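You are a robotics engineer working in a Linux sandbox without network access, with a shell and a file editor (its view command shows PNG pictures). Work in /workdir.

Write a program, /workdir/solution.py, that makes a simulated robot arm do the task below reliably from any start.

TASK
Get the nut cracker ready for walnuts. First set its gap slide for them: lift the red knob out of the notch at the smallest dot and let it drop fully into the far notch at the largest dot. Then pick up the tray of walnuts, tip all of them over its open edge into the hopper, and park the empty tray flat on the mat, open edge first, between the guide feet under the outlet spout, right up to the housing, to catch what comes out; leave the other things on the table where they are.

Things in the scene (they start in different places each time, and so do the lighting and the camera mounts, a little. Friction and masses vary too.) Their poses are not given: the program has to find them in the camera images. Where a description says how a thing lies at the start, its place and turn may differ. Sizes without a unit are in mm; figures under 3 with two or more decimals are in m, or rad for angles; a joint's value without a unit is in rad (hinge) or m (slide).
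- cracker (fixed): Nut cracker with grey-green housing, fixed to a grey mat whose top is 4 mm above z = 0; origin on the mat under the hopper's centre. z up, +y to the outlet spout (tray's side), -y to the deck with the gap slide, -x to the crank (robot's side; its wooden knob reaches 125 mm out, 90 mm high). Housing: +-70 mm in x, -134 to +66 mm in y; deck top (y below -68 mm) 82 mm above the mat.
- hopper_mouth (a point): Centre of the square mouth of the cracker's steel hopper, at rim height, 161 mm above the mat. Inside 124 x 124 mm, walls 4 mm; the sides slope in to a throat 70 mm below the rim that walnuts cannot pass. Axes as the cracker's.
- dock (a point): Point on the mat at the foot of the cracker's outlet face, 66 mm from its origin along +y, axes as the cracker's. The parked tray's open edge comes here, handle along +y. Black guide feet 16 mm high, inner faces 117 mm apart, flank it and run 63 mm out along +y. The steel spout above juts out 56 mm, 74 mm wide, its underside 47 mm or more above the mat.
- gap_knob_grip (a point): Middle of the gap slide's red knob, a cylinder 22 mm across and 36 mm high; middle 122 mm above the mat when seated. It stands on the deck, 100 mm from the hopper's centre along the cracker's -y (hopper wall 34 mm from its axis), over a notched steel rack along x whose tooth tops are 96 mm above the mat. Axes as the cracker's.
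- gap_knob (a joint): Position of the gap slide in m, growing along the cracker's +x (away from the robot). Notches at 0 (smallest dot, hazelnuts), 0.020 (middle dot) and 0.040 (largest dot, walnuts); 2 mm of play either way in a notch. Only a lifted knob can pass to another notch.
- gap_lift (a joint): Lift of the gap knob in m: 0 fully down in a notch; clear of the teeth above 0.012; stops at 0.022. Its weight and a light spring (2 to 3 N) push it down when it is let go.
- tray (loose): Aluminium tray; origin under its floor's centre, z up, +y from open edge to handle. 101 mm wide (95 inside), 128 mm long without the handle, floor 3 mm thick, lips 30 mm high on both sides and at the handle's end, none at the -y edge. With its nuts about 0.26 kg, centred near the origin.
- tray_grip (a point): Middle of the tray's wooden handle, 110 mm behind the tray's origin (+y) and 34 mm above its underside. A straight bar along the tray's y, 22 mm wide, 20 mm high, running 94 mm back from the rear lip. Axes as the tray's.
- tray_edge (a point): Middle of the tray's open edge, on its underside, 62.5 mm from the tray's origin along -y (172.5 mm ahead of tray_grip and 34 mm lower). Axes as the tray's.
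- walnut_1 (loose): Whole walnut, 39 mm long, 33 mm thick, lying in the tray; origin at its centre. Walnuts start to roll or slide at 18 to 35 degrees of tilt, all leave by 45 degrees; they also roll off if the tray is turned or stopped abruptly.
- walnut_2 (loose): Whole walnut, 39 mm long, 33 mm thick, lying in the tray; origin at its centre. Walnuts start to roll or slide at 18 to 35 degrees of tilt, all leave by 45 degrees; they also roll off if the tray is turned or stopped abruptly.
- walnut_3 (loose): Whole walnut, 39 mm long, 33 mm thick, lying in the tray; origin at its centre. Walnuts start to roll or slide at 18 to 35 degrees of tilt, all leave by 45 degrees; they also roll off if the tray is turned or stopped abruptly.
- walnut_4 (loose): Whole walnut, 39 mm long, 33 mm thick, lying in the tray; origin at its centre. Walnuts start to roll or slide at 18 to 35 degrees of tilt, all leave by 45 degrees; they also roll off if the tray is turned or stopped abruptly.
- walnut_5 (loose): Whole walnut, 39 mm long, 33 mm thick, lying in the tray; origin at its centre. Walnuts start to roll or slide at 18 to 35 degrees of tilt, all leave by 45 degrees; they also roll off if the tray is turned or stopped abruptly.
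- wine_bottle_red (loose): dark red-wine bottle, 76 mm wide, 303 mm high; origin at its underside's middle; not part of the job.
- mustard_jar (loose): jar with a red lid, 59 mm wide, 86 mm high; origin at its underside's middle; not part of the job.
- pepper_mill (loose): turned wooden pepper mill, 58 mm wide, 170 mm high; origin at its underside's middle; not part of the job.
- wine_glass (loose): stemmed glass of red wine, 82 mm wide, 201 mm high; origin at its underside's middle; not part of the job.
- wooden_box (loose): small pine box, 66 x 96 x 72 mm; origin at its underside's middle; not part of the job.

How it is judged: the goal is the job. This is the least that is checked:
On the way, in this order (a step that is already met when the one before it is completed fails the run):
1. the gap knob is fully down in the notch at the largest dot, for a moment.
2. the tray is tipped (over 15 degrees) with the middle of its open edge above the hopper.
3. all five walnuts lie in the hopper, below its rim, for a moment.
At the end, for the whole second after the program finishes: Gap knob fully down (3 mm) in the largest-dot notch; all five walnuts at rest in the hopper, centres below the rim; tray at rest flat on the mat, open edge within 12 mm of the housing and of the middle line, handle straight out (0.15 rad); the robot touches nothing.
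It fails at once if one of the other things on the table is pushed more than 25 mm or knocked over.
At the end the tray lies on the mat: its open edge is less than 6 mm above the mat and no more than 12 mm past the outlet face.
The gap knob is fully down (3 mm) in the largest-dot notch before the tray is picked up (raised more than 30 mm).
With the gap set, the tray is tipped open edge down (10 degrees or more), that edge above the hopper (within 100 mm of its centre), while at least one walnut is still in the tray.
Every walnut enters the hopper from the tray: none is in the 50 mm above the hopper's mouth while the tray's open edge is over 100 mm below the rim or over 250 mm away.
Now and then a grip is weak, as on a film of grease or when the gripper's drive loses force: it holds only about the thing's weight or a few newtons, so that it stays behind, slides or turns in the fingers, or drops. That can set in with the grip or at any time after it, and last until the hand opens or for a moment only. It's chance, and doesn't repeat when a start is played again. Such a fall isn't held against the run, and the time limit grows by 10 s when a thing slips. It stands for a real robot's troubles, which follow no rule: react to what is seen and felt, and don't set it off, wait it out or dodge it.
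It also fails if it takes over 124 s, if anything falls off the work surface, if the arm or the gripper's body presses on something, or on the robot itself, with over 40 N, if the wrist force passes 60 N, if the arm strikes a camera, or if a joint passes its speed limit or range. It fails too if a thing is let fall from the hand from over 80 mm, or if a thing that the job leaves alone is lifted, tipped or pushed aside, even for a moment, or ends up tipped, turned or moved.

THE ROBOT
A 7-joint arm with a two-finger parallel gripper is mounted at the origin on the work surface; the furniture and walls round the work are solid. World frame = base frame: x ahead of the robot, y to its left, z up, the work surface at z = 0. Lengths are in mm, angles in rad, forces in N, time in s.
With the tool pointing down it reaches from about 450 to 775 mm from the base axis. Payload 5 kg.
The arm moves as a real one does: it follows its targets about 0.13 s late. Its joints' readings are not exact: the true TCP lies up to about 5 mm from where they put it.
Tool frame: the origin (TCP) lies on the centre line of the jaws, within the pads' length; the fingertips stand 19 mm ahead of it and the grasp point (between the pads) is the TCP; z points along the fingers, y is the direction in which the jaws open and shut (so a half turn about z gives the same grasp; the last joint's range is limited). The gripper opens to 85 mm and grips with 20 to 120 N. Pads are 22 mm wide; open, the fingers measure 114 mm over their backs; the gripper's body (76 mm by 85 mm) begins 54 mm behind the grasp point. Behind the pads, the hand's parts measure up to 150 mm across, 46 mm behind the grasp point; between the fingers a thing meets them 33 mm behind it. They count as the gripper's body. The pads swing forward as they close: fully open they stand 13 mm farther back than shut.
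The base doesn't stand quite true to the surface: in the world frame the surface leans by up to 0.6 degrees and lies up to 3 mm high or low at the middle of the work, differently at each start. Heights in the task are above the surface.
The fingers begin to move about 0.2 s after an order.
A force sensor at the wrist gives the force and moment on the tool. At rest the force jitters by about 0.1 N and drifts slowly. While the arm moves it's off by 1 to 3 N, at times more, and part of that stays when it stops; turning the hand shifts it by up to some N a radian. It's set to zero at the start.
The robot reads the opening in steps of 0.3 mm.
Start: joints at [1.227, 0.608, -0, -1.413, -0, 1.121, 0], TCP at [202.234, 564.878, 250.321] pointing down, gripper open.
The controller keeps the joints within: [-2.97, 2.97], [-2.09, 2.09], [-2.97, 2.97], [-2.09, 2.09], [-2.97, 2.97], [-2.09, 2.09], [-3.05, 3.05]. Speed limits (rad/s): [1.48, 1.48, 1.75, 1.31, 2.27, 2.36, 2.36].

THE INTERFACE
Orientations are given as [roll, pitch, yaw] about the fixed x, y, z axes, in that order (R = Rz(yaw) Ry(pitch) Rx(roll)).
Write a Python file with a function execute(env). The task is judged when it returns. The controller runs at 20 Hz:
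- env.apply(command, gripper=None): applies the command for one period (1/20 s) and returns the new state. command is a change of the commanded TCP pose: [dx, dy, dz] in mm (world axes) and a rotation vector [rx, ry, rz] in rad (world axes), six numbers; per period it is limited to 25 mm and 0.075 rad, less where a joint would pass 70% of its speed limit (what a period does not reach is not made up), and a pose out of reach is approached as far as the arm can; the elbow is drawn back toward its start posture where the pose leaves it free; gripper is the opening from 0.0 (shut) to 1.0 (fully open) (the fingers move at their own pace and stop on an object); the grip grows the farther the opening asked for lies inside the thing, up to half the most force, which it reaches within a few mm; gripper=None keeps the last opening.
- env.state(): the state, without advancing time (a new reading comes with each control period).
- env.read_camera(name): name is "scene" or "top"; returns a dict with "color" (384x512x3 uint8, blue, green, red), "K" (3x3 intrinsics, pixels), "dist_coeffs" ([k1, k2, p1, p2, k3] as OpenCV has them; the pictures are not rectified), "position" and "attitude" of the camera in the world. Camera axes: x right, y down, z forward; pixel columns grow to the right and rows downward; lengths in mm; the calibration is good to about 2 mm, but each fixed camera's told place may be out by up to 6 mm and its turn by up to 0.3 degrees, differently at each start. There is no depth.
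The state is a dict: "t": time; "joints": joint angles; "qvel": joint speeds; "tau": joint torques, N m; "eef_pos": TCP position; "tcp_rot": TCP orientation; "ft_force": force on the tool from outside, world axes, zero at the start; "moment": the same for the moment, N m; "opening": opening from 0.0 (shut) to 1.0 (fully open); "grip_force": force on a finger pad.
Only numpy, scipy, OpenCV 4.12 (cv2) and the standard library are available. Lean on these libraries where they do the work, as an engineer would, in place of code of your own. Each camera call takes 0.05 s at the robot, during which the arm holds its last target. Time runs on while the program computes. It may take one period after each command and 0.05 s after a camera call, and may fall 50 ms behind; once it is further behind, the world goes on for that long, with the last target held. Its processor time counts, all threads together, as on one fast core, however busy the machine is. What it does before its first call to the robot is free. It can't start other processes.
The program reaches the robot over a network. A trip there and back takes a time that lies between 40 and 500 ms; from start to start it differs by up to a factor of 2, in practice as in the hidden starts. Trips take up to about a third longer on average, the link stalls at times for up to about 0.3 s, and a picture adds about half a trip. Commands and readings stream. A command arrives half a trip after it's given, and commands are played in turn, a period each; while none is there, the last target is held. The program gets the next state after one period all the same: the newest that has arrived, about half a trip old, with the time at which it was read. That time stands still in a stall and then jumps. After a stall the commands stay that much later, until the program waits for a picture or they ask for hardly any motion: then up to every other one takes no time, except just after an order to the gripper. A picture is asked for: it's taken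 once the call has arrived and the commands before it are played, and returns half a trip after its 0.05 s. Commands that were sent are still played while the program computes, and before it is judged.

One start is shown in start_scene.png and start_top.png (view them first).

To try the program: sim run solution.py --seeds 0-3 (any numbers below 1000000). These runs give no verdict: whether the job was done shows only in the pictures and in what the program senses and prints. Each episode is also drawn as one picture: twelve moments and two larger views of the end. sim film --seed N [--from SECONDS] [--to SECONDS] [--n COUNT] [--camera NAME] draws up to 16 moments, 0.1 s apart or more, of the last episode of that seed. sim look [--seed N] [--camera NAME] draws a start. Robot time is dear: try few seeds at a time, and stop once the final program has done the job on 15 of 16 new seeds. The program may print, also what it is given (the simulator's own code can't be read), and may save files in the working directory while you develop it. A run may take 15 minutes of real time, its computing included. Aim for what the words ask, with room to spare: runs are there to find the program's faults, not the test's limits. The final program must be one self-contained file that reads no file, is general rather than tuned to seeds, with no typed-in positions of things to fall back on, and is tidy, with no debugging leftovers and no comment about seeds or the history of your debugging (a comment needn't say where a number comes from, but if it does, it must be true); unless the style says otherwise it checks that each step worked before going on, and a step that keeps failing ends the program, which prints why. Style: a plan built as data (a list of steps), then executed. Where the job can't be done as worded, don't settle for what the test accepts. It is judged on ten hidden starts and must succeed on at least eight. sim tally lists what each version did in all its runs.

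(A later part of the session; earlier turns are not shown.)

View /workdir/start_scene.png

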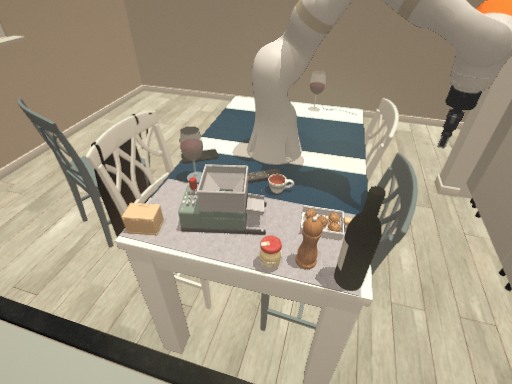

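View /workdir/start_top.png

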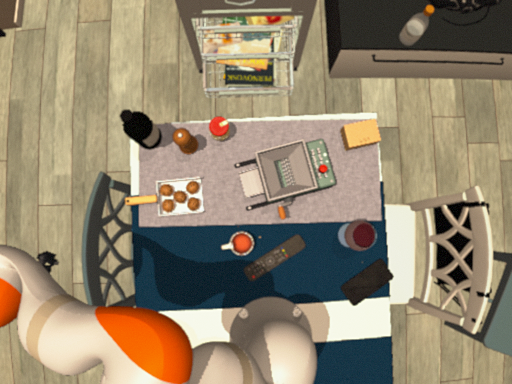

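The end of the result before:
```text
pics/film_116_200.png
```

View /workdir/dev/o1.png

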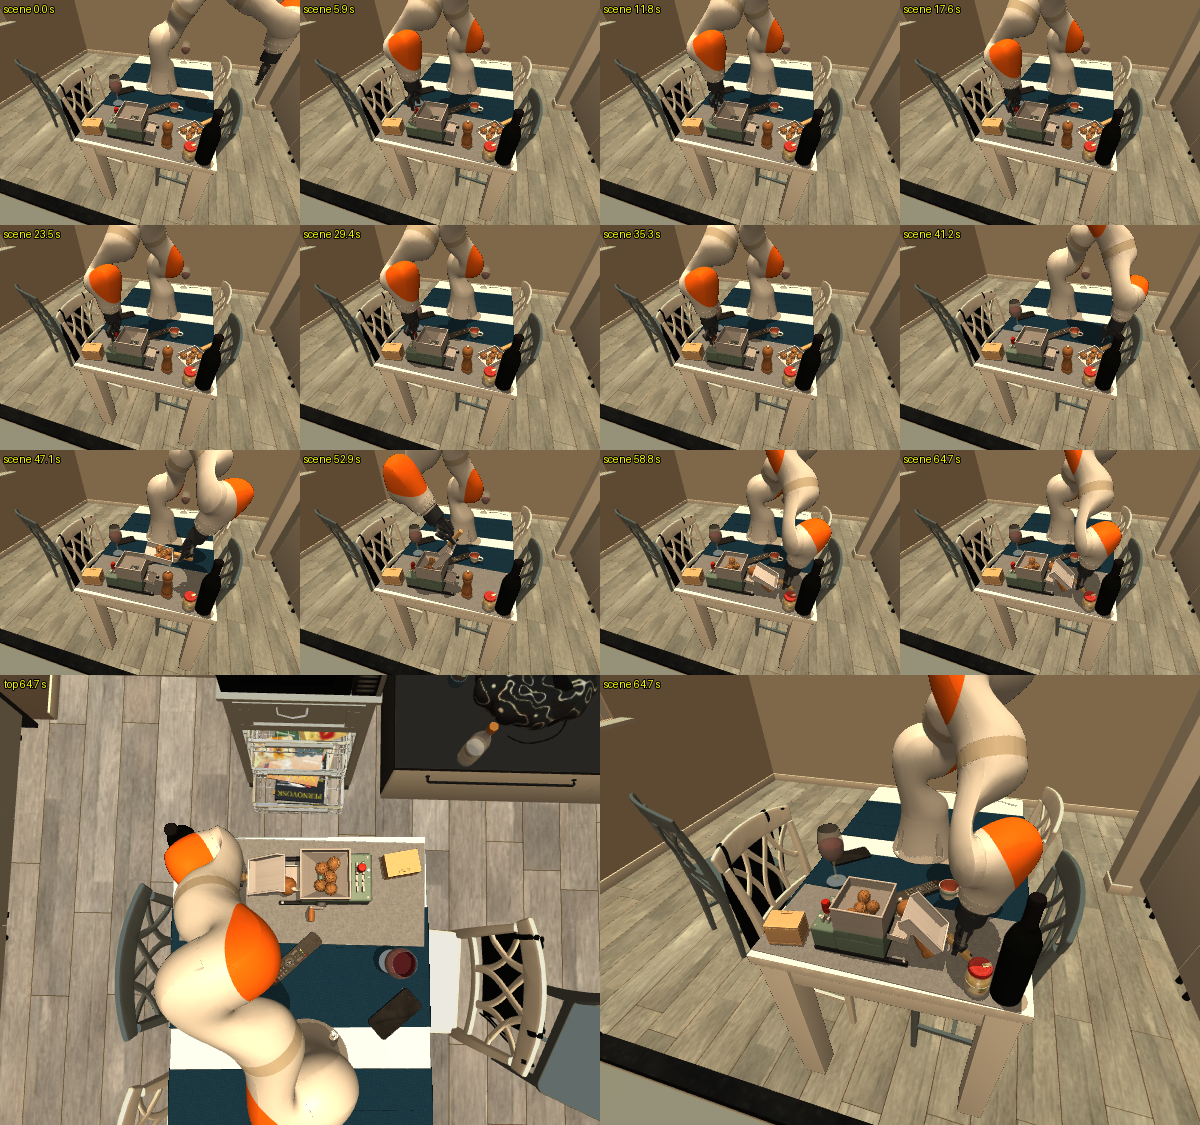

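```bash
cd /workdir && cat solution.py
```

```bash
cd /workdir/dev && cat t6.py t7.py ends.py; cat final.txt | tail -80
```

```text
"""Sets a nut cracker's gap for walnuts, pours the walnuts in and parks their tray under the spout.

The program looks at the table, builds a list of the steps that remain, and runs it. After the
last step, or after one that failed, it looks again and plans anew until nothing remains.

Lengths are in mm, angles in rad, forces in N. A pose is (x, y, z, yaw, pitch): at zero yaw the
jaws shut along x and the tray's handle points along +y; pitch tips the tray's open edge down.
"""
import itertools
from collections import Counter
from dataclasses import dataclass, replace
from functools import partial
from typing import Callable

import cv2
import numpy as np
from scipy import ndimage, optimize
from scipy.spatial.transform import Rotation

MAT = 4.0

# The cracker, in its own frame.
RIM, HOPPER_WALL = 161.0, 66.0
KNOB_Y, KNOB_Z, KNOB_RADIUS = -100.0, 122.0, 11.0
NOTCHES, NOTCH_PLAY, TOOTH_LIFT = (-20.0, 0.0, 20.0), 2.0, 12.0
DOCK_Y, SPOUT_TIP = 66.0, 122.0

# The tray, in its own frame.
EDGE_Y, REAR_Y, TRAY_HALF_WIDTH = -62.5, 65.5, 50.5
HANDLE_MID, HANDLE_END, HANDLE_Z, HANDLE_WIDTH = 112.5, 159.5, 34.0, 22.0
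NUT_COUNT, NUT_RADIUS = 5, 17.0
NUT_PLACES = ((0, 2), (-25, 38), (25, 38), (-25, -30), (25, -30))

# The robot.
PERIOD, FULL_OPENING, PAD_HALF_WIDTH = 0.05, 85.0, 11.0
TCP_TO_WRIST, SHOULDER, LEAST_REACH = 280.0, np.array([0, 0, 360.0]), 412.0
TCP_TO_SENSOR = 185.0
MOMENT_PER_PITCH = 1.5  # N m that the weight of hand and tray puts on the wrist per sine of pitch
TOOL_DOWN = Rotation.from_euler("xyz", (np.pi, 0, np.pi / 2))
LOOKOUT = np.array([280.0, 450.0, 350.0, 0.0, 0.0])  # hand pose that leaves the top camera's view free

# How the job is done. Heights are above the mat; those of the tray are of its open edge.
KNOB_GRIP_Z, KNOB_LIFT, KNOB_OPENING, HANDLE_OPENING = 129.0, 17.0, 52.0, 44.0
CARRY_Z, CARRY_PITCH = 228.0, -0.25  # tipped back, so that the walnuts stay in
POUR_Y, POUR_PITCH, RIM_CLEARANCE = 36.0, 0.9, 10.0
ENTRY_Z = 27.0  # above the guide feet and below the spout
NUT_GRIP_Z, NUT_DROP_Z, NUT_OPENING = 27.0, 58.0, 58.0
MOST_DROOP_TO_POUR, MOST_DROOP_TO_PARK = 0.55, 0.22  # how far the tray may have turned in the fingers
TRIES = 3


class StepFailed(Exception):
    """A step did not do what it should; the message says why."""


# ---------------------------------------------------------------- geometry

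def turn(vectors, yaw):
    c, s = np.cos(yaw), np.sin(yaw)
    return np.asarray(vectors, float) @ np.array([[c, s, 0], [-s, c, 0], [0, 0, 1]])


def attitude(poses):
    return Rotation.from_euler("ZX", np.asarray(poses)[..., 3:])


def place(points, poses):
    """The points of a body at each of its poses, shaped (pose, point, 3)."""
    poses = np.atleast_2d(poses)
    return np.einsum("nij,kj->nki", attitude(poses).as_matrix(), points) + poses[:, None, :3]


@dataclass(frozen=True)
class Frame:
    """Where a thing stands on the mat."""
    x: float
    y: float
    yaw: float

    def to_world(self, points):
        return turn(points, self.yaw) + (self.x, self.y, MAT)

    def to_local(self, points):
        return turn(np.subtract(points, (self.x, self.y, MAT)), -self.yaw)

    def pose(self, x, y, z, yaw=0.0, pitch=0.0):
        return np.r_[self.to_world((x, y, z)), self.yaw + yaw, pitch]

    def direction(self, x, y, z):
        return turn((x, y, z), self.yaw)


def frame_through(point, local, yaw):
    """The frame with this yaw in which the world `point` has the coordinates `local`."""
    return Frame(*(point[:2] - turn((*local, 0), yaw)[:2]), yaw)


# ---------------------------------------------------------------- seeing

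def stripe(start, end, offset, count=24):
    """Points along a level line and along its neighbours `offset` to the left and right."""
    line = np.linspace(start, end, count)
    along = line[-1] - line[0]
    side = turn(along, np.pi / 2) * offset / np.linalg.norm(along)
    return np.stack([line, line + side, line - side])


RIM_STRIPES = np.stack([stripe((-58, s, RIM), (58, s, RIM), 4.5) for s in (-64, 64)]
                       + [stripe((s, -58, RIM), (s, 58, RIM), 4.5) for s in (-64, 64)])
FOOT_STRIPES = np.stack([stripe((s, 85, 14), (s, 114, 14), 11) for s in (-64.5, 64.5)])
HANDLE_SIDES = np.stack([stripe((11 * s, HANDLE_MID + 40 * s, 40), (11 * s, HANDLE_MID - 40 * s, 40), 2.5)
                         for s in (-1, 1)])
HANDLE_ENDS = np.stack([stripe((-7 * s, HANDLE_MID + 47 * s, 40), (7 * s, HANDLE_MID + 47 * s, 40), 2.5, 6)
                        for s in (-1, 1)])
LIP_LINES = np.array([[np.linspace((s + d, -5, 30), (s + d, 60, 30), 24) for d in range(-6, 7, 2)]
                      for s in (-49, 49)])

# For the bottle, the jar and the mill: the channel in which each stands out, the value at which
# that is cut off, its outline as (height, radius), and the cylinders (radius, height) that hold it.
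BYSTANDERS = (
    ("dark", np.inf, ((10, 38), (100, 38), (190, 38), (245, 18), (295, 15)), ((38, 235), (17, 303))),
    ("red", 0.8, ((86, 30),), ((30, 86),)),
    ("brown", 0.2, ((10, 29), (75, 22), (145, 27)), ((28, 170),)),
)


class View:
    """One camera picture, as colour channels that can be read at world points."""
    CELL = 2.0
    GRID = np.stack(np.meshgrid(np.arange(230, 750, CELL), np.arange(-450, 480, CELL), indexing="ij"), -1)
    WORK = np.linalg.norm(GRID, axis=-1) > 380

    def __init__(self, shot):
        self.shot = shot
        self.axes = Rotation.from_euler("xyz", shot["attitude"]).as_matrix()
        self.maps = {}
        smooth = cv2.GaussianBlur(shot["color"].astype(np.float32), (0, 0), 0.6)
        blue, green, red = cv2.split(np.log(smooth + 12))
        self.light = (blue + green + red) / 3
        self.dark = -np.maximum.reduce([blue, green, red]).clip(np.log(60))
        self.warm = self.above_median(red - blue)
        self.red = self.above_median(np.log((smooth[..., 2] + 50) / (smooth[..., :2].max(-1) + 50)))
        self.brown = np.minimum(self.above_median(green - blue), self.above_median(red - green))

    def above_median(self, channel):
        """How far a channel exceeds its usual value on the table, which takes out the light's tint."""
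        return (channel - np.median(self.level(channel, NUT_RADIUS)[self.WORK])).clip(0)

    def pixels(self, points):
        ray = (points - self.shot["position"]) @ self.axes
        xy = ray[..., :2] / ray[..., 2:]
        r2 = (xy ** 2).sum(-1, keepdims=True)
        k1, k2, _, _, k3 = self.shot["dist_coeffs"]
        K = self.shot["K"]
        return xy * (1 + r2 * (k1 + r2 * (k2 + r2 * k3))) * np.diag(K)[:2] + K[:2, 2]

    def read(self, channel, points):
        uv = self.pixels(points)
        return ndimage.map_coordinates(channel, [uv[..., 1], uv[..., 0]], order=1, mode="nearest")

    def level(self, channel, height):
        """The channel on GRID, as if everything seen lay `height` above the mat."""
        if height not in self.maps:
            self.maps[height] = np.float32(self.pixels(np.insert(self.GRID, 2, MAT + height, axis=-1)))
        return cv2.remap(channel, self.maps[height], None, cv2.INTER_LINEAR, borderMode=cv2.BORDER_REPLICATE)


def ring_mean(image, inner, outer):
    """Mean of a GRID image between two radii round each cell."""
    n = int(outer / View.CELL) + 1
    radius = np.hypot(*np.mgrid[-n:n + 1, -n:n + 1]) * View.CELL
    kernel = np.float32((radius >= inner) & (radius <= outer))
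    return cv2.filter2D(image, -1, kernel / kernel.sum())


def spot_score(image, radius):
    """How much a disc round each cell stands out from its surroundings."""
    return ring_mean(image, 0, radius) - ring_mean(image, radius + 4, radius + 12)


def peaks(score, least, apart):
    """GRID positions of the local maxima above `least`, best first."""
    top = ndimage.maximum_filter(score, int(apart / View.CELL) | 1)
    found = []
    for cell in sorted(map(tuple, np.argwhere((score == top) & (score > least))), key=lambda c: -score[c]):
        if all(np.linalg.norm(View.GRID[cell] - other) > apart for other in found):
            found.append(View.GRID[cell])
    return found


def refine(score, frame):
    """The nearby frame with the highest score, and that score."""
    start = np.array([frame.x, frame.y, frame.yaw])
    simplex = start + np.vstack([np.zeros(3), np.diag([2, 2, 0.02])])
    fit = optimize.minimize(lambda p: -score(Frame(*p)), start, method="Nelder-Mead",
                            options=dict(initial_simplex=simplex, xatol=0.02, fatol=1e-4))
    return Frame(*fit.x), -fit.fun


def find_red_spots(view):
    return peaks(spot_score(view.level(view.red, KNOB_Z), KNOB_RADIUS), 0.2, 20)[:4]


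def find_cracker(view):
    """Fits the hopper's bright rim and the black guide feet, starting from the red knob."""
    def score(frame):
        rim = view.read(view.light, frame.to_world(RIM_STRIPES))
        feet = view.read(view.light, frame.to_world(FOOT_STRIPES))
        return (2 * rim[:, 0] - rim[:, 1] - rim[:, 2]).mean() + 0.3 * (feet[:, 1:].min(1) - feet[:, 0]).mean()

    guesses = [frame_through(spot, (NOTCHES[0], KNOB_Y), yaw)
               for spot in find_red_spots(view) for yaw in np.arange(-np.pi / 2, np.pi / 2, 0.025)]
    fits = [refine(score, guess) for guess in sorted(guesses, key=score)[-3:]]
    frame, quality = max(fits, key=lambda fit: fit[1], default=(None, 0))
    if quality < 0.3:
        raise StepFailed("the cracker is not to be seen")
    return frame


def find_knob(view, cracker):
    """The knob's place along the rack; that of a notch if it is at one."""
    for spot in find_red_spots(view):
        x, y, _ = cracker.to_local((*spot, 0))
        if abs(x) < 30 and abs(y - KNOB_Y) < 10:
            return next((notch for notch in NOTCHES if abs(x - notch) < 5), x)
    raise StepFailed("the red knob is not to be seen")


def find_nuts(view):
    """Centres of the brown, walnut-sized spots."""
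    brown = view.level(view.brown, NUT_RADIUS).clip(0, 0.2)
    core = cv2.erode(brown, cv2.getStructuringElement(cv2.MORPH_ELLIPSE, (9, 9)))
    return peaks(np.where(core > 0.12, spot_score(brown, 15), 0), 0.06, 24)


def count_in_hopper(view, cracker):
    """How many walnut-sized discs it takes to cover the brown in the hopper."""
    local = cracker.to_local(np.insert(View.GRID, 2, 0, axis=-1))
    brown = view.level(view.brown, RIM - 45) * (abs(local[..., :2]).max(-1) < HOPPER_WALL)
    heap = np.float32(brown > max(0.1, 0.4 * brown.max()))
    for count in itertools.count():
        share = ring_mean(heap, 0, NUT_RADIUS)
        if share.max() < 0.24:
            return count
        outermost = share - 0.15 * ring_mean(heap, NUT_RADIUS + 2, NUT_RADIUS + 6)
        centre = View.GRID[np.unravel_index(outermost.argmax(), share.shape)]
        heap[np.linalg.norm(View.GRID - centre, axis=-1) < NUT_RADIUS + 3] = 0


def in_tray(tray, point):
    x, y, _ = tray.to_local((*point, 0))
    return abs(x) < TRAY_HALF_WIDTH and EDGE_Y < y < REAR_Y


def on_tray(tray, point):
    """Whether a point lies in the tray or on its handle."""
    x, y, _ = tray.to_local((*point, 0))
    return in_tray(tray, point) or (abs(x) < HANDLE_WIDTH and 0 < y < HANDLE_END + 10)


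def find_tray(view, nuts):
    """Finds the bar of the wooden handle, then the end of it at which the lips and walnuts lie."""
    warm = view.level(view.warm, 40)
    u, v = np.mgrid[-22:23, -22:23] * View.CELL
    yaws = np.arange(0, np.pi, np.pi / 24)
    bars = []
    for yaw in yaws:
        across, along = u * np.cos(yaw) + v * np.sin(yaw), v * np.cos(yaw) - u * np.sin(yaw)
        core, left, right = ((abs(across - side) < 3) & (abs(along) < 38) for side in (0, -18, 18))
        flanks = [cv2.filter2D(warm, -1, np.float32(side / side.sum())) for side in (left, right)]
        bars.append(cv2.erode(warm, np.uint8(core)) - np.maximum(*flanks))
    bars = np.array(bars)

    def outline(frame):
        sides = view.read(view.warm, frame.to_world(HANDLE_SIDES))
        ends = view.read(view.warm, frame.to_world(HANDLE_ENDS))
        return (sides[:, 2] - sides[:, 1]).mean() + 0.5 * (ends[:, 2] - ends[:, 1]).mean()

    def body(frame):
        lips = view.read(view.light, frame.to_world(LIP_LINES))
        sharpness = abs(np.median(np.diff(lips, axis=1), axis=-1)).sum(1).min()
        return sharpness + 0.1 * sum(in_tray(frame, nut) for nut in nuts)

    frames = []
    for spot in peaks(bars.max(0), 0.12, 60)[:3]:
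        row, column = np.int32(np.round((spot - View.GRID[0, 0]) / View.CELL))
        yaw = yaws[bars[:, row, column].argmax()]
        frames += [refine(outline, frame_through(spot, (0, HANDLE_MID), yaw - flip))[0] for flip in (0, np.pi)]
    if not frames:
        raise StepFailed("the tray's handle is not to be seen")
    return max(frames, key=lambda frame: body(frame) + outline(frame))


def find_bystanders(view, tray):
    """Upright cylinders (x, y, radius, top) that hold the tall things on the table."""
    cylinders = []
    aside = View.WORK & (np.linalg.norm(View.GRID - (tray.x, tray.y), axis=-1) > 70)
    for channel, cutoff, outline, solids in BYSTANDERS:
        scores = [spot_score(view.level(getattr(view, channel), height).clip(None, cutoff), radius)
                  for height, radius in outline]
        score = np.mean(scores, axis=0) + np.min(scores, axis=0)
        for spot in peaks(score * aside, 0, 60)[:1]:
            cylinders += [(*spot, radius, MAT + height) for radius, height in solids]
            aside &= np.linalg.norm(View.GRID - spot, axis=-1) > 50
    return np.array(cylinders).reshape(-1, 4)


def find_droop(view, hold, hand):
    """How far the held tray has turned, edge down, in the fingers: fits its handle and its lips
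    to the scene camera's picture, allowing for that camera's error."""
    near = TRAY_HALF_WIDTH * np.sign(turn(view.shot["position"] - hand[:3], -hand[3])[0])
    droops = np.arange(-0.1, 1.3, 0.025)
    shifts = turn([(0, y, z) for y in range(-9, 10, 3) for z in range(-12, 13, 2)], hand[3])
    poses = hand + np.outer(droops - hold.lean, (0, 0, 0, 0, 1))

    def along(channel, x, first_y, last_y, z):
        line = np.linspace((x, first_y, z), (x, last_y, z), 12) - (0, hold.grip_y, HANDLE_Z)
        return view.read(channel, place(line, poses)[:, None] + shifts[:, None])

    wood = view.warm.clip(0, 0.3)
    inside, outside = (np.mean([along(wood, 0, hold.grip_y + 20, HANDLE_END - 5, HANDLE_Z + z) for z in (-dz, dz)],
                               axis=(0, -1)) for dz in (9, 23))
    edges = [abs(along(view.light, x, -55, 45, z + 3) - along(view.light, x, -55, 45, z - 3)).clip(0, 0.1).mean(-1)
             for x, z in ((near, 0), (near, 30), (-near, 30))]
    return droops[(inside - outside + sum(edges)).max(1).argmax()]


# ---------------------------------------------------------------- keeping clear

# Balls (x, y, z, radius) that cover the hand and wrist, about the TCP, and the tray, about its edge.
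HAND_BALLS = np.array([(s * x, 0, z, r) for s in (-1, 1) for x, z, r in ((24, -5, 13), (45, 30, 13), (57, 78, 12))]
< truncated lines 332-617 >
...    arc = np.column_stack([radius * np.cos(bearing), radius * np.sin(bearing), z.clip(height), yaw, pitch])
            if clearance(HAND_BALLS, arc, self.obstacles).min() > 40:
                break
        self.arm.move([*arc, goal])

    def withdraw(self):
        self.travel(LOOKOUT)

    # The gap slide.

    def feel_hopper(self):
        """Touches the hopper's wall with the sides of the pads, which fixes the cracker's y."""
        arm, touch_y = self.arm, -HOPPER_WALL - PAD_HALF_WIDTH
        arm.opening = KNOB_OPENING + 6
        self.travel(self.cracker.pose(self.knob_x, touch_y - 14, RIM))
        if not arm.creep(self.cracker.direction(0, 30, 0)):
            raise StepFailed("the hopper's wall was not felt")
        arm.correct(self.cracker.direction(0, touch_y - self.cracker.to_local(arm.pose[:3])[1], 0))

    def feel_knob(self):
        """Pushes the knob to the side of its notch with one pad, which fixes the cracker's x."""
        arm = self.arm
        arm.move([self.cracker.pose(self.knob_x, KNOB_Y, RIM),
                  self.cracker.pose(self.knob_x, KNOB_Y, KNOB_GRIP_Z)], speed=90.0, blend=0.25)
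        arm.opening = KNOB_OPENING
        if not arm.creep(self.cracker.direction(32, 0, 0)):
            raise StepFailed("the knob was not felt")
        touch_x = self.knob_x + NOTCH_PLAY - KNOB_RADIUS + arm.sensed_opening() / 2
        arm.correct(self.cracker.direction(touch_x - self.cracker.to_local(arm.pose[:3])[0], 0, 0))
        self.calibrated = True

    def go_to_knob(self):
        self.arm.opening = KNOB_OPENING
        self.travel(self.cracker.pose(self.knob_x, KNOB_Y, KNOB_GRIP_Z))

    def lift_knob(self):
        arm = self.arm
        raised = 0.0 if self.knob_x in NOTCHES else TOOTH_LIFT
        arm.move([self.cracker.pose(self.knob_x, KNOB_Y, KNOB_GRIP_Z + raised)], speed=60.0, blend=0.15)
        unloaded = arm.load()
        arm.grip(2 * KNOB_RADIUS)
        arm.move([arm.shifted((0, 0, KNOB_LIFT - raised))], speed=40.0, blend=0.15)
        if (arm.load() - unloaded)[2] > -1.5:
            raise StepFailed("the pull of the knob's spring is not felt")

    def slide_knob(self):
        """A knob that is not up, or slips down, stops at the far side of a notch: creeps past each."""
        arm, z = self.arm, KNOB_GRIP_Z + KNOB_LIFT
        for notch in NOTCHES[:-1]:
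            if notch >= self.knob_x:
                arm.glide([self.cracker.pose(notch + NOTCH_PLAY - 1, KNOB_Y, z)], speed=40.0, blend=0.15)
                if arm.creep(self.cracker.direction(4.0, 0, 0), force=5.0):
                    raise StepFailed("the knob is caught in a notch")
        arm.move([self.cracker.pose(NOTCHES[-1], KNOB_Y, z)], speed=40.0, blend=0.15)

    def drop_knob(self):
        """Lets the knob go and nudges it back, which the side of the far notch must stop. Then
        the other pad moves it to the middle of the notch."""
        arm, gap = self.arm, 4.0
        self.gap_set = False
        arm.release(2 * (KNOB_RADIUS + gap))
        arm.move([self.cracker.pose(NOTCHES[-1], KNOB_Y, KNOB_GRIP_Z)], speed=60.0, blend=0.15)
        if not arm.creep(self.cracker.direction(-gap - NOTCH_PLAY - 6, 0, 0)):
            raise StepFailed("the knob has not dropped into the far notch")
        for x in (NOTCHES[-1] + gap, NOTCHES[-1]):
            arm.glide([self.cracker.pose(x, KNOB_Y, KNOB_GRIP_Z)], speed=25.0, blend=0.25)
        arm.opening = KNOB_OPENING
        self.gap_set = True

    def leave_knob(self):
        self.arm.release(KNOB_OPENING)

    # Walnuts that were spilt.

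    def pick_stray(self, nut):
        """Grips a walnut from above, with the jaws turned the way that has the most room."""
        others = [(*other, NUT_RADIUS + 2, MAT + 2 * NUT_RADIUS) for other in self.strays if other is not nut]
        things = np.vstack([self.obstacles, standing(self.tray, TRAY_CYLINDERS), *others])
        grasps = np.array([(*nut, MAT + NUT_GRIP_Z, yaw, 0) for yaw in np.linspace(-1.8, 1.0, 15)])
        room = clearance(np.vstack([HAND_BALLS, OPEN_PAD_BALLS]), grasps, things)
        if room.max() < 0 or spare_reach(grasps).min() < 3:
            raise StepFailed("a spilt walnut lies where the hand cannot get at it")
        self.arm.opening = NUT_OPENING
        self.travel(grasps[(room.clip(None, 15) - abs(grasps[:, 3])).argmax()], lowest=115.0)
        self.arm.grip(2 * NUT_RADIUS + 2)
        self.strays = [other for other in self.strays if other is not nut]

    def load_stray(self):
        """Lets the walnut go just above the emptiest place in the tray."""
        drops = np.array([self.tray.pose(x, y, NUT_DROP_Z) for x, y in NUT_PLACES])
        drops = drops[(clearance(HAND_BALLS, drops, self.obstacles) > 8) & (spare_reach(drops) > 3)]
        if not len(drops):
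            raise StepFailed("the hand cannot get above the tray")
        drop = max(drops, key=lambda p: min([np.linalg.norm(p[:2] - nut) for nut in self.loaded], default=0))
        self.travel(drop, lowest=115.0)
        self.arm.check_grip(2 * NUT_RADIUS + 2)
        self.arm.release(NUT_OPENING - 10)
        self.loaded.append(drop[:2])

    def leave_stray(self):
        self.arm.release(NUT_OPENING)

    # The tray.

    def grip_tray(self):
        self.hold, room = choose_hold(self.cracker, self.tray, self.bystanders)
        if room < -10:
            raise StepFailed("something that must be left alone stands in the tray's way")
        self.landing = self.tray.pose(0, EDGE_Y, 0)
        hand = self.hold.hand(self.landing)
        if clearance(HAND_BALLS, hand, self.obstacles)[0] < -10 or spare_reach(hand)[0] < 0:
            raise StepFailed("the tray lies where the hand cannot get at its handle")
        self.arm.opening = HANDLE_OPENING
        self.travel(hand)
        self.unloaded = self.arm.load()
        self.arm.grip(HANDLE_WIDTH)
        self.arm.watch = partial(self.arm.check_grip, HANDLE_WIDTH)

    def tipping_moment(self, moment):
        """The part of a moment at the wrist that tips the tray's edge down, in N m."""
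        return turn(moment, -self.arm.sensed()[3])[0]

    def droop(self):
        """Waits for the arm, then measures how far the tray has turned in the fingers."""
        self.arm.move([self.arm.pose], blend=0)
        return find_droop(View(self.env.read_camera("scene")), self.hold, self.arm.pose)

    def check_droop(self, most):
        droop = self.droop()
        if droop > most:
            raise StepFailed(f"the tray has turned {np.degrees(droop):.0f} degrees in the fingers")
        return droop

    def lift_tray(self):
        """Lifts the tray a little; its whole weight must then hang out ahead of the fingers."""
        arm = self.arm

        def hangs():
            force = arm.state["ft_force"] - self.unloaded[:3]
            moment = self.tipping_moment(arm.state["moment"] - self.unloaded[3:])
            return moment - force[2] * np.sin(self.hold.lean) * TCP_TO_SENSOR / 1000 > 0.085

        arm.move(self.hold.hand(way_up(self.cracker, self.tray)[:1]), speed=80.0)
        if not arm.wait(1.2, hangs):
            raise StepFailed("the tray has not come up with the hand")

    def carry_tray(self, goal):
        """Takes the tray up, tipped back, and to `goal`. If its moment at the wrist falls away,
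        stops to see how far it has turned in the fingers, and makes up for that."""
        arm, moments = self.arm, []
        still_held = partial(arm.check_grip, HANDLE_WIDTH, least_force=0)

        def watch():
            still_held()
            moments.append(self.tipping_moment(arm.state["moment"]) + MOMENT_PER_PITCH * np.sin(arm.sensed()[4]))
            if np.median(moments[-5:]) < np.median(moments[:5]) - 0.1:
                raise StepFailed("the tray's moment has fallen")

        way = self.hold.hand(way_up(self.cracker, self.tray)[1:] + [goal])
        pace = dict(speed=200.0, spin=0.6, blend=0.5)
        try:
            arm.watch = watch
            arm.glide(way, **pace)
        except StepFailed as alarm:
            self.report(f"{alarm}; looking at the tray")
            arm.watch = still_held
            if arm.pose[2] < way[-2, 2] - 30:
                arm.glide(way[-2:-1], **pace)
            hand = self.hold.drooping(self.check_droop(MOST_DROOP_TO_POUR)).hand(goal)
            way = [(*arm.pose[:2], hand[2], arm.pose[3], hand[4]), hand]
            if clearance(HAND_BALLS, way, self.bystanders).min() < 5:
                raise StepFailed("there is no room to turn the tray level") from alarm
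            arm.glide(way, **pace)
        arm.watch = still_held

    def pour(self):
        """Tips the tray about its edge, raises the edge clear of the heap and draws the tray back."""
        arm, hold = self.arm, self.hold.drooping(self.check_droop(MOST_DROOP_TO_POUR))
        self.landing = before_spout(self.cracker, self.hold, 0)
        tipping = [pouring(self.cracker, pitch) for pitch in np.linspace(0.2, POUR_PITCH, 8)]
        arm.glide(hold.hand(tipping), speed=150.0, spin=0.4)
        arm.wait(0.6)
        arm.glide(hold.hand([tipping[-1] + (0, 0, 35, 0, 0)]), speed=70.0)
        self.tipped = True
        arm.glide([hold.hand(self.cracker.pose(0, POUR_Y + 20, CARRY_Z, pitch=0.3)),
                   self.hold.hand(before_spout(self.cracker, self.hold, CARRY_Z))], speed=200.0, spin=0.7)

    def bring_tray_down(self):
        self.landing = before_spout(self.cracker, self.hold, 0)
        self.check_droop(MOST_DROOP_TO_PARK)
        self.arm.watch = partial(self.arm.check_grip, HANDLE_WIDTH)
        self.arm.glide(self.hold.hand([before_spout(self.cracker, self.hold, ENTRY_Z)]), speed=200.0)

    def lower_tray(self):
        """Lowers the tray the last bit. A drooping edge lands first, and the mat turns it level."""
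        for height, lead in ((7.0, 4.5), (2.0, 2.0)):
            drop = self.arm.pose[2] - (MAT + HANDLE_Z + height)
            if drop > 0.5 and self.arm.creep((0, 0, -drop), lead, force=16.0):
                break

    def park_tray(self, from_outside):
        """Brings the tray in above the guide feet, lowers it between them and pushes it home."""
        arm, way = self.arm, way_in(self.cracker, self.hold)
        if not from_outside:
            way = way[-1:]
        arm.move(self.hold.hand(way), speed=80.0, spin=0.4)
        self.lower_tray()
        if arm.pose[2] > MAT + HANDLE_Z + 10:
            raise StepFailed("the tray has come down on something")
        arm.move([arm.shifted((0, 0, 3))], speed=40.0, blend=0.15)
        if not arm.creep(self.cracker.direction(0, -18, 0), force=5.0):
            raise StepFailed("the housing was not felt")
        arm.move([arm.shifted(self.cracker.direction(0, 0.7, -2))], speed=40.0, blend=0.15)
        arm.release(HANDLE_WIDTH + 14)

    def put_tray_down(self):
        """Lays the tray flat on the mat, however it hangs, and lets go so that it can be gripped afresh."""
        arm, hold = self.arm, self.hold
        arm.watch = None
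        if arm.holds(HANDLE_WIDTH) and arm.pose[2] > MAT + HANDLE_Z + ENTRY_Z + 10:
            above = hold.hand(self.landing + (0, 0, CARRY_Z, 0, 0))
            arm.glide([arm.shifted((0, 0, max(0, above[2] - arm.pose[2]))), above], speed=150.0, spin=0.6)
            pitches = np.arange(max(self.droop(), 0.01), 0, -0.25)
            swing = hold.hand([self.landing + (0, 0, 5, 0, pitch) for pitch in (*pitches, 0)])
            swing[:, 4] = hold.lean
            swing[:, 2] = swing[:, 2].clip(MAT + HANDLE_Z + 15)
            arm.move([(*swing[0, :2], *above[2:]), swing[0] + (0, 0, 20, 0, 0)], speed=150.0)
            for pose in swing:
                step = (pose - arm.pose)[:3]
                if np.linalg.norm(step) > 1 and arm.holds(HANDLE_WIDTH) and arm.creep(step, lead=12.0, force=20.0):
                    break
        if arm.holds(HANDLE_WIDTH):
            self.lower_tray()
        arm.release(HANDLE_OPENING)


# ---------------------------------------------------------------- the plan

@dataclass(frozen=True)
class Step:
    """`run` raises StepFailed if its check fails; `make_safe` then frees the hand."""
    name: str
    run: Callable[[], None]
    make_safe: Callable[[], None]


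def build_plan(job):
    """The steps that remain, given what the last survey showed."""
    knob, strays, tray = [], [], []
    if not job.gap_set or job.knob_x != NOTCHES[-1]:
        knob = [("go to the knob", job.go_to_knob)] if job.calibrated else [
            ("feel for the hopper", job.feel_hopper),
            ("feel for the knob", job.feel_knob)]
        knob += [("lift the knob", job.lift_knob),
                 ("slide the knob", job.slide_knob),
                 ("drop the knob", job.drop_knob)]
    for nut in job.strays:
        strays += [("pick up a spilt walnut", partial(job.pick_stray, nut)),
                   ("put it into the tray", job.load_stray)]
    if job.loaded or job.strays or not job.tipped:
        tray = [("carry the tray to the hopper", lambda: job.carry_tray(over_hopper(job.cracker))),
                ("pour", job.pour),
                ("bring the tray down", job.bring_tray_down)]
    elif not job.tray_within(sideways=12, out=100, yaw=0.2):
        tray = [("carry the tray to the spout", lambda: job.carry_tray(before_spout(job.cracker, job.hold, CARRY_Z))),
                ("bring the tray down", job.bring_tray_down)]
    if tray or not job.tray_within(sideways=9, out=7, yaw=0.1):
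        tray = [("grip the tray", job.grip_tray),
                ("lift the tray", job.lift_tray),
                *tray,
                ("park the tray", partial(job.park_tray, from_outside=bool(tray)))]
    groups = ((knob, job.leave_knob), (strays, job.leave_stray), (tray, job.put_tray_down))
    return [Step(name, run, make_safe) for steps, make_safe in groups for name, run in steps]


def run_plan(job, plan):
    """Runs the steps in turn; returns the name of the one that failed, if any, and why."""
    for step in plan:
        job.report(step.name)
        try:
            step.run()
        except StepFailed as why:
            job.report(f"failed: {why}")
            step.make_safe()
            return step.name, why
    return "check the result", "the job is still not done"


def work(job):
    """Surveys, plans and runs until no step remains or one keeps failing."""
    setbacks = Counter()
    job.survey()
    while plan := build_plan(job):
        name, why = run_plan(job, plan)
        job.withdraw()
        job.survey()
        setbacks[name] += 1
        if setbacks[name] >= TRIES and build_plan(job):
            raise StepFailed(f"'{name}' failed {TRIES} times: {why}")
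    if job.poured < NUT_COUNT:
        raise StepFailed(f"only {job.poured} walnuts can be made out in the hopper, and none elsewhere")


def execute(env):
    try:
        work(Job(env))
        print("Done: the gap is set, the walnuts are in the hopper and the tray is parked.")
    except StepFailed as why:
        print(f"Stopped: {why}.")
```

```text
import sys; sys.path.insert(0,'/workdir')
from common import load
from solution import *
for k in [102,*range(60)]:
    v=View(load(k)['top'][0]); c=find_cracker(v); n=find_nuts(v); tr=find_tray(v,n); cy=find_bystanders(v,tr)
    h,g=choose_hold(c,tr,cy)
    E=fill_in([before_spout(c,h,27),*way_in(c,h)],20)
    lips=c.to_local(place([(s*47.5,y,0) for s in (-1,1) for y in range(0,128,2)],E)); m=(abs(lips[...,0])-37)[lips[...,1]<122].min()
    if h.entry_yaw or g<20: print(k,h,round(g),'lip-spout',m.round(1),'reach',spare_reach(h.hand(E)).min().round())
import sys; sys.path.insert(0,'/workdir')
from common import load
from solution import *
ims=[]
for k in (200,55,102,40):
    sh=load(k)['top'][0]; v=View(sh); c=find_cracker(v); n=find_nuts(v); tr=find_tray(v,n); cy=find_bystanders(v,tr)
    print(k,c,c.to_local(cy[:,:3])[:,:2].round().tolist()); h,g=choose_hold(c,tr,cy); print(h,g)
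    E=np.array([before_spout(c,h,CARRY_Z),before_spout(c,h,27),*way_in(c,h),c.pose(0,66,0,h.parked_yaw)])
    print(clearance(TRAY_BALLS,E,cy).round(),clearance(HAND_BALLS,h.hand(E),cy).round())
    X,Y=np.meshgrid(np.arange(200,-120,-.7),np.arange(480,-100,-.7),indexing='ij')
    im=cv2.remap(sh['color'],v.pixels(c.to_world(np.dstack([X,Y,0*X+10]))).astype(np.float32),None,cv2.INTER_CUBIC)
    P=lambda x,y:(int((480-y)/.7),int((200-x)/.7)); cv2.rectangle(im,P(50.5,66),P(-50.5,194),(0,255,0))
    for q in cy: cv2.circle(im,P(*c.to_local((*q[:2],0))[:2]),int(q[2]/.7),(0,255,255))
    ims.append(im)
cv2.imwrite('o.png',np.vstack([np.hstack(ims[:2]),np.hstack(ims[2:])]))
import cv2,numpy as np,sys,glob
ims=[]
for f in sorted(glob.glob(f'/workdir/pics/film_{sys.argv[1]}_*.png')):
    im=cv2.resize(cv2.imread(f)[795:965,150:470],None,fx=1.55,fy=1.55,interpolation=cv2.INTER_CUBIC); cv2.putText(im,f.split('_')[-1][:-4],(200,20),0,.7,(0,0,255),2); ims.append(im)
ims+=[0*ims[0]]*(-len(ims)%4)
cv2.imwrite('/workdir/dev/o.png',np.vstack([np.hstack(ims[i:i+4]) for i in range(0,len(ims),4)]))
seed 212: ran (69.45 s, 1.28 s of it while the program computed)
  peaks (forces smoothed over 0.04 s; joint_speed as a share of its limit): {'wrist_N': 24.53, 'joint_speed': 0.47}
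  printed:
      0.0 s  feel for the hopper
     11.0 s  feel for the knob
     18.8 s  lift the knob
     22.1 s  slide the knob
     27.5 s  drop the knob
     32.8 s  grip the tray
     37.8 s  lift the tray
     39.0 s  carry the tray to the hopper
     41.3 s  pour
     48.9 s  bring the tray down
     51.6 s  park the tray
    Done: the gap is set, the walnuts are in the hopper and the tray is parked.
seed 213: ran (78.83 s, 1.72 s of it while the program computed)
  peaks (forces smoothed over 0.04 s; joint_speed as a share of its limit): {'wrist_N': 36.42, 'joint_speed': 0.53}
  printed:
      0.0 s  feel for the hopper
      9.8 s  feel for the knob
     17.6 s  lift the knob
     20.8 s  slide the knob
     25.8 s  drop the knob
     30.8 s  grip the tray
     35.5 s  lift the tray
     36.3 s  failed: the grip has lost its force
     44.2 s  grip the tray
     49.0 s  lift the tray
     50.1 s  carry the tray to the hopper
     52.4 s  pour
     59.9 s  bring the tray down
     62.3 s  park the tray
    Done: the gap is set, the walnuts are in the hopper and the tray is parked.
seed 214: ran (66.65 s, 1.27 s of it while the program computed)
  peaks (forces smoothed over 0.04 s; joint_speed as a share of its limit): {'wrist_N': 21.45, 'joint_speed': 0.5}
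  printed:
      0.0 s  feel for the hopper
     11.3 s  feel for the knob
     19.8 s  lift the knob
     23.0 s  slide the knob
     28.0 s  drop the knob
     32.9 s  grip the tray
     37.8 s  lift the tray
     39.0 s  carry the tray to the hopper
     41.4 s  pour
     48.8 s  bring the tray down
     51.4 s  park the tray
    Done: the gap is set, the walnuts are in the hopper and the tray is parked.
seed 215: ran (67.38 s, 1.23 s of it while the program computed)
  peaks (forces smoothed over 0.04 s; joint_speed as a share of its limit): {'wrist_N': 20.61, 'joint_speed': 0.48}
  printed:
      0.0 s  feel for the hopper
      9.7 s  feel for the knob
     17.4 s  lift the knob
     20.7 s  slide the knob
     26.0 s  drop the knob
     31.1 s  grip the tray
     36.3 s  lift the tray
     37.6 s  carry the tray to the hopper
     40.0 s  pour
     47.6 s  bring the tray down
     50.1 s  park the tray
    Done: the gap is set, the walnuts are in the hopper and the tray is parked.
seed 200 drawn, picture: /workdir/pics/film_116_200.png
seed 201 drawn, picture: /workdir/pics/film_116_201.png
seed 202 drawn, picture: /workdir/pics/film_116_202.png
seed 203 drawn, picture: /workdir/pics/film_116_203.png
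seed 204 drawn, picture: /workdir/pics/film_116_204.png
seed 205 drawn, picture: /workdir/pics/film_116_205.png
seed 206 drawn, picture: /workdir/pics/film_116_206.png
seed 207 drawn, picture: /workdir/pics/film_116_207.png
seed 208 drawn, picture: /workdir/pics/film_116_208.png
seed 209 drawn, picture: /workdir/pics/film_116_209.png
seed 210 drawn, picture: /workdir/pics/film_116_210.png
seed 211 drawn, picture: /workdir/pics/film_116_211.png
seed 212 drawn, picture: /workdir/pics/film_116_212.png
seed 213 drawn, picture: /workdir/pics/film_116_213.png
seed 214 drawn, picture: /workdir/pics/film_116_214.png
seed 215 drawn, picture: /workdir/pics/film_116_215.png
16 run
```

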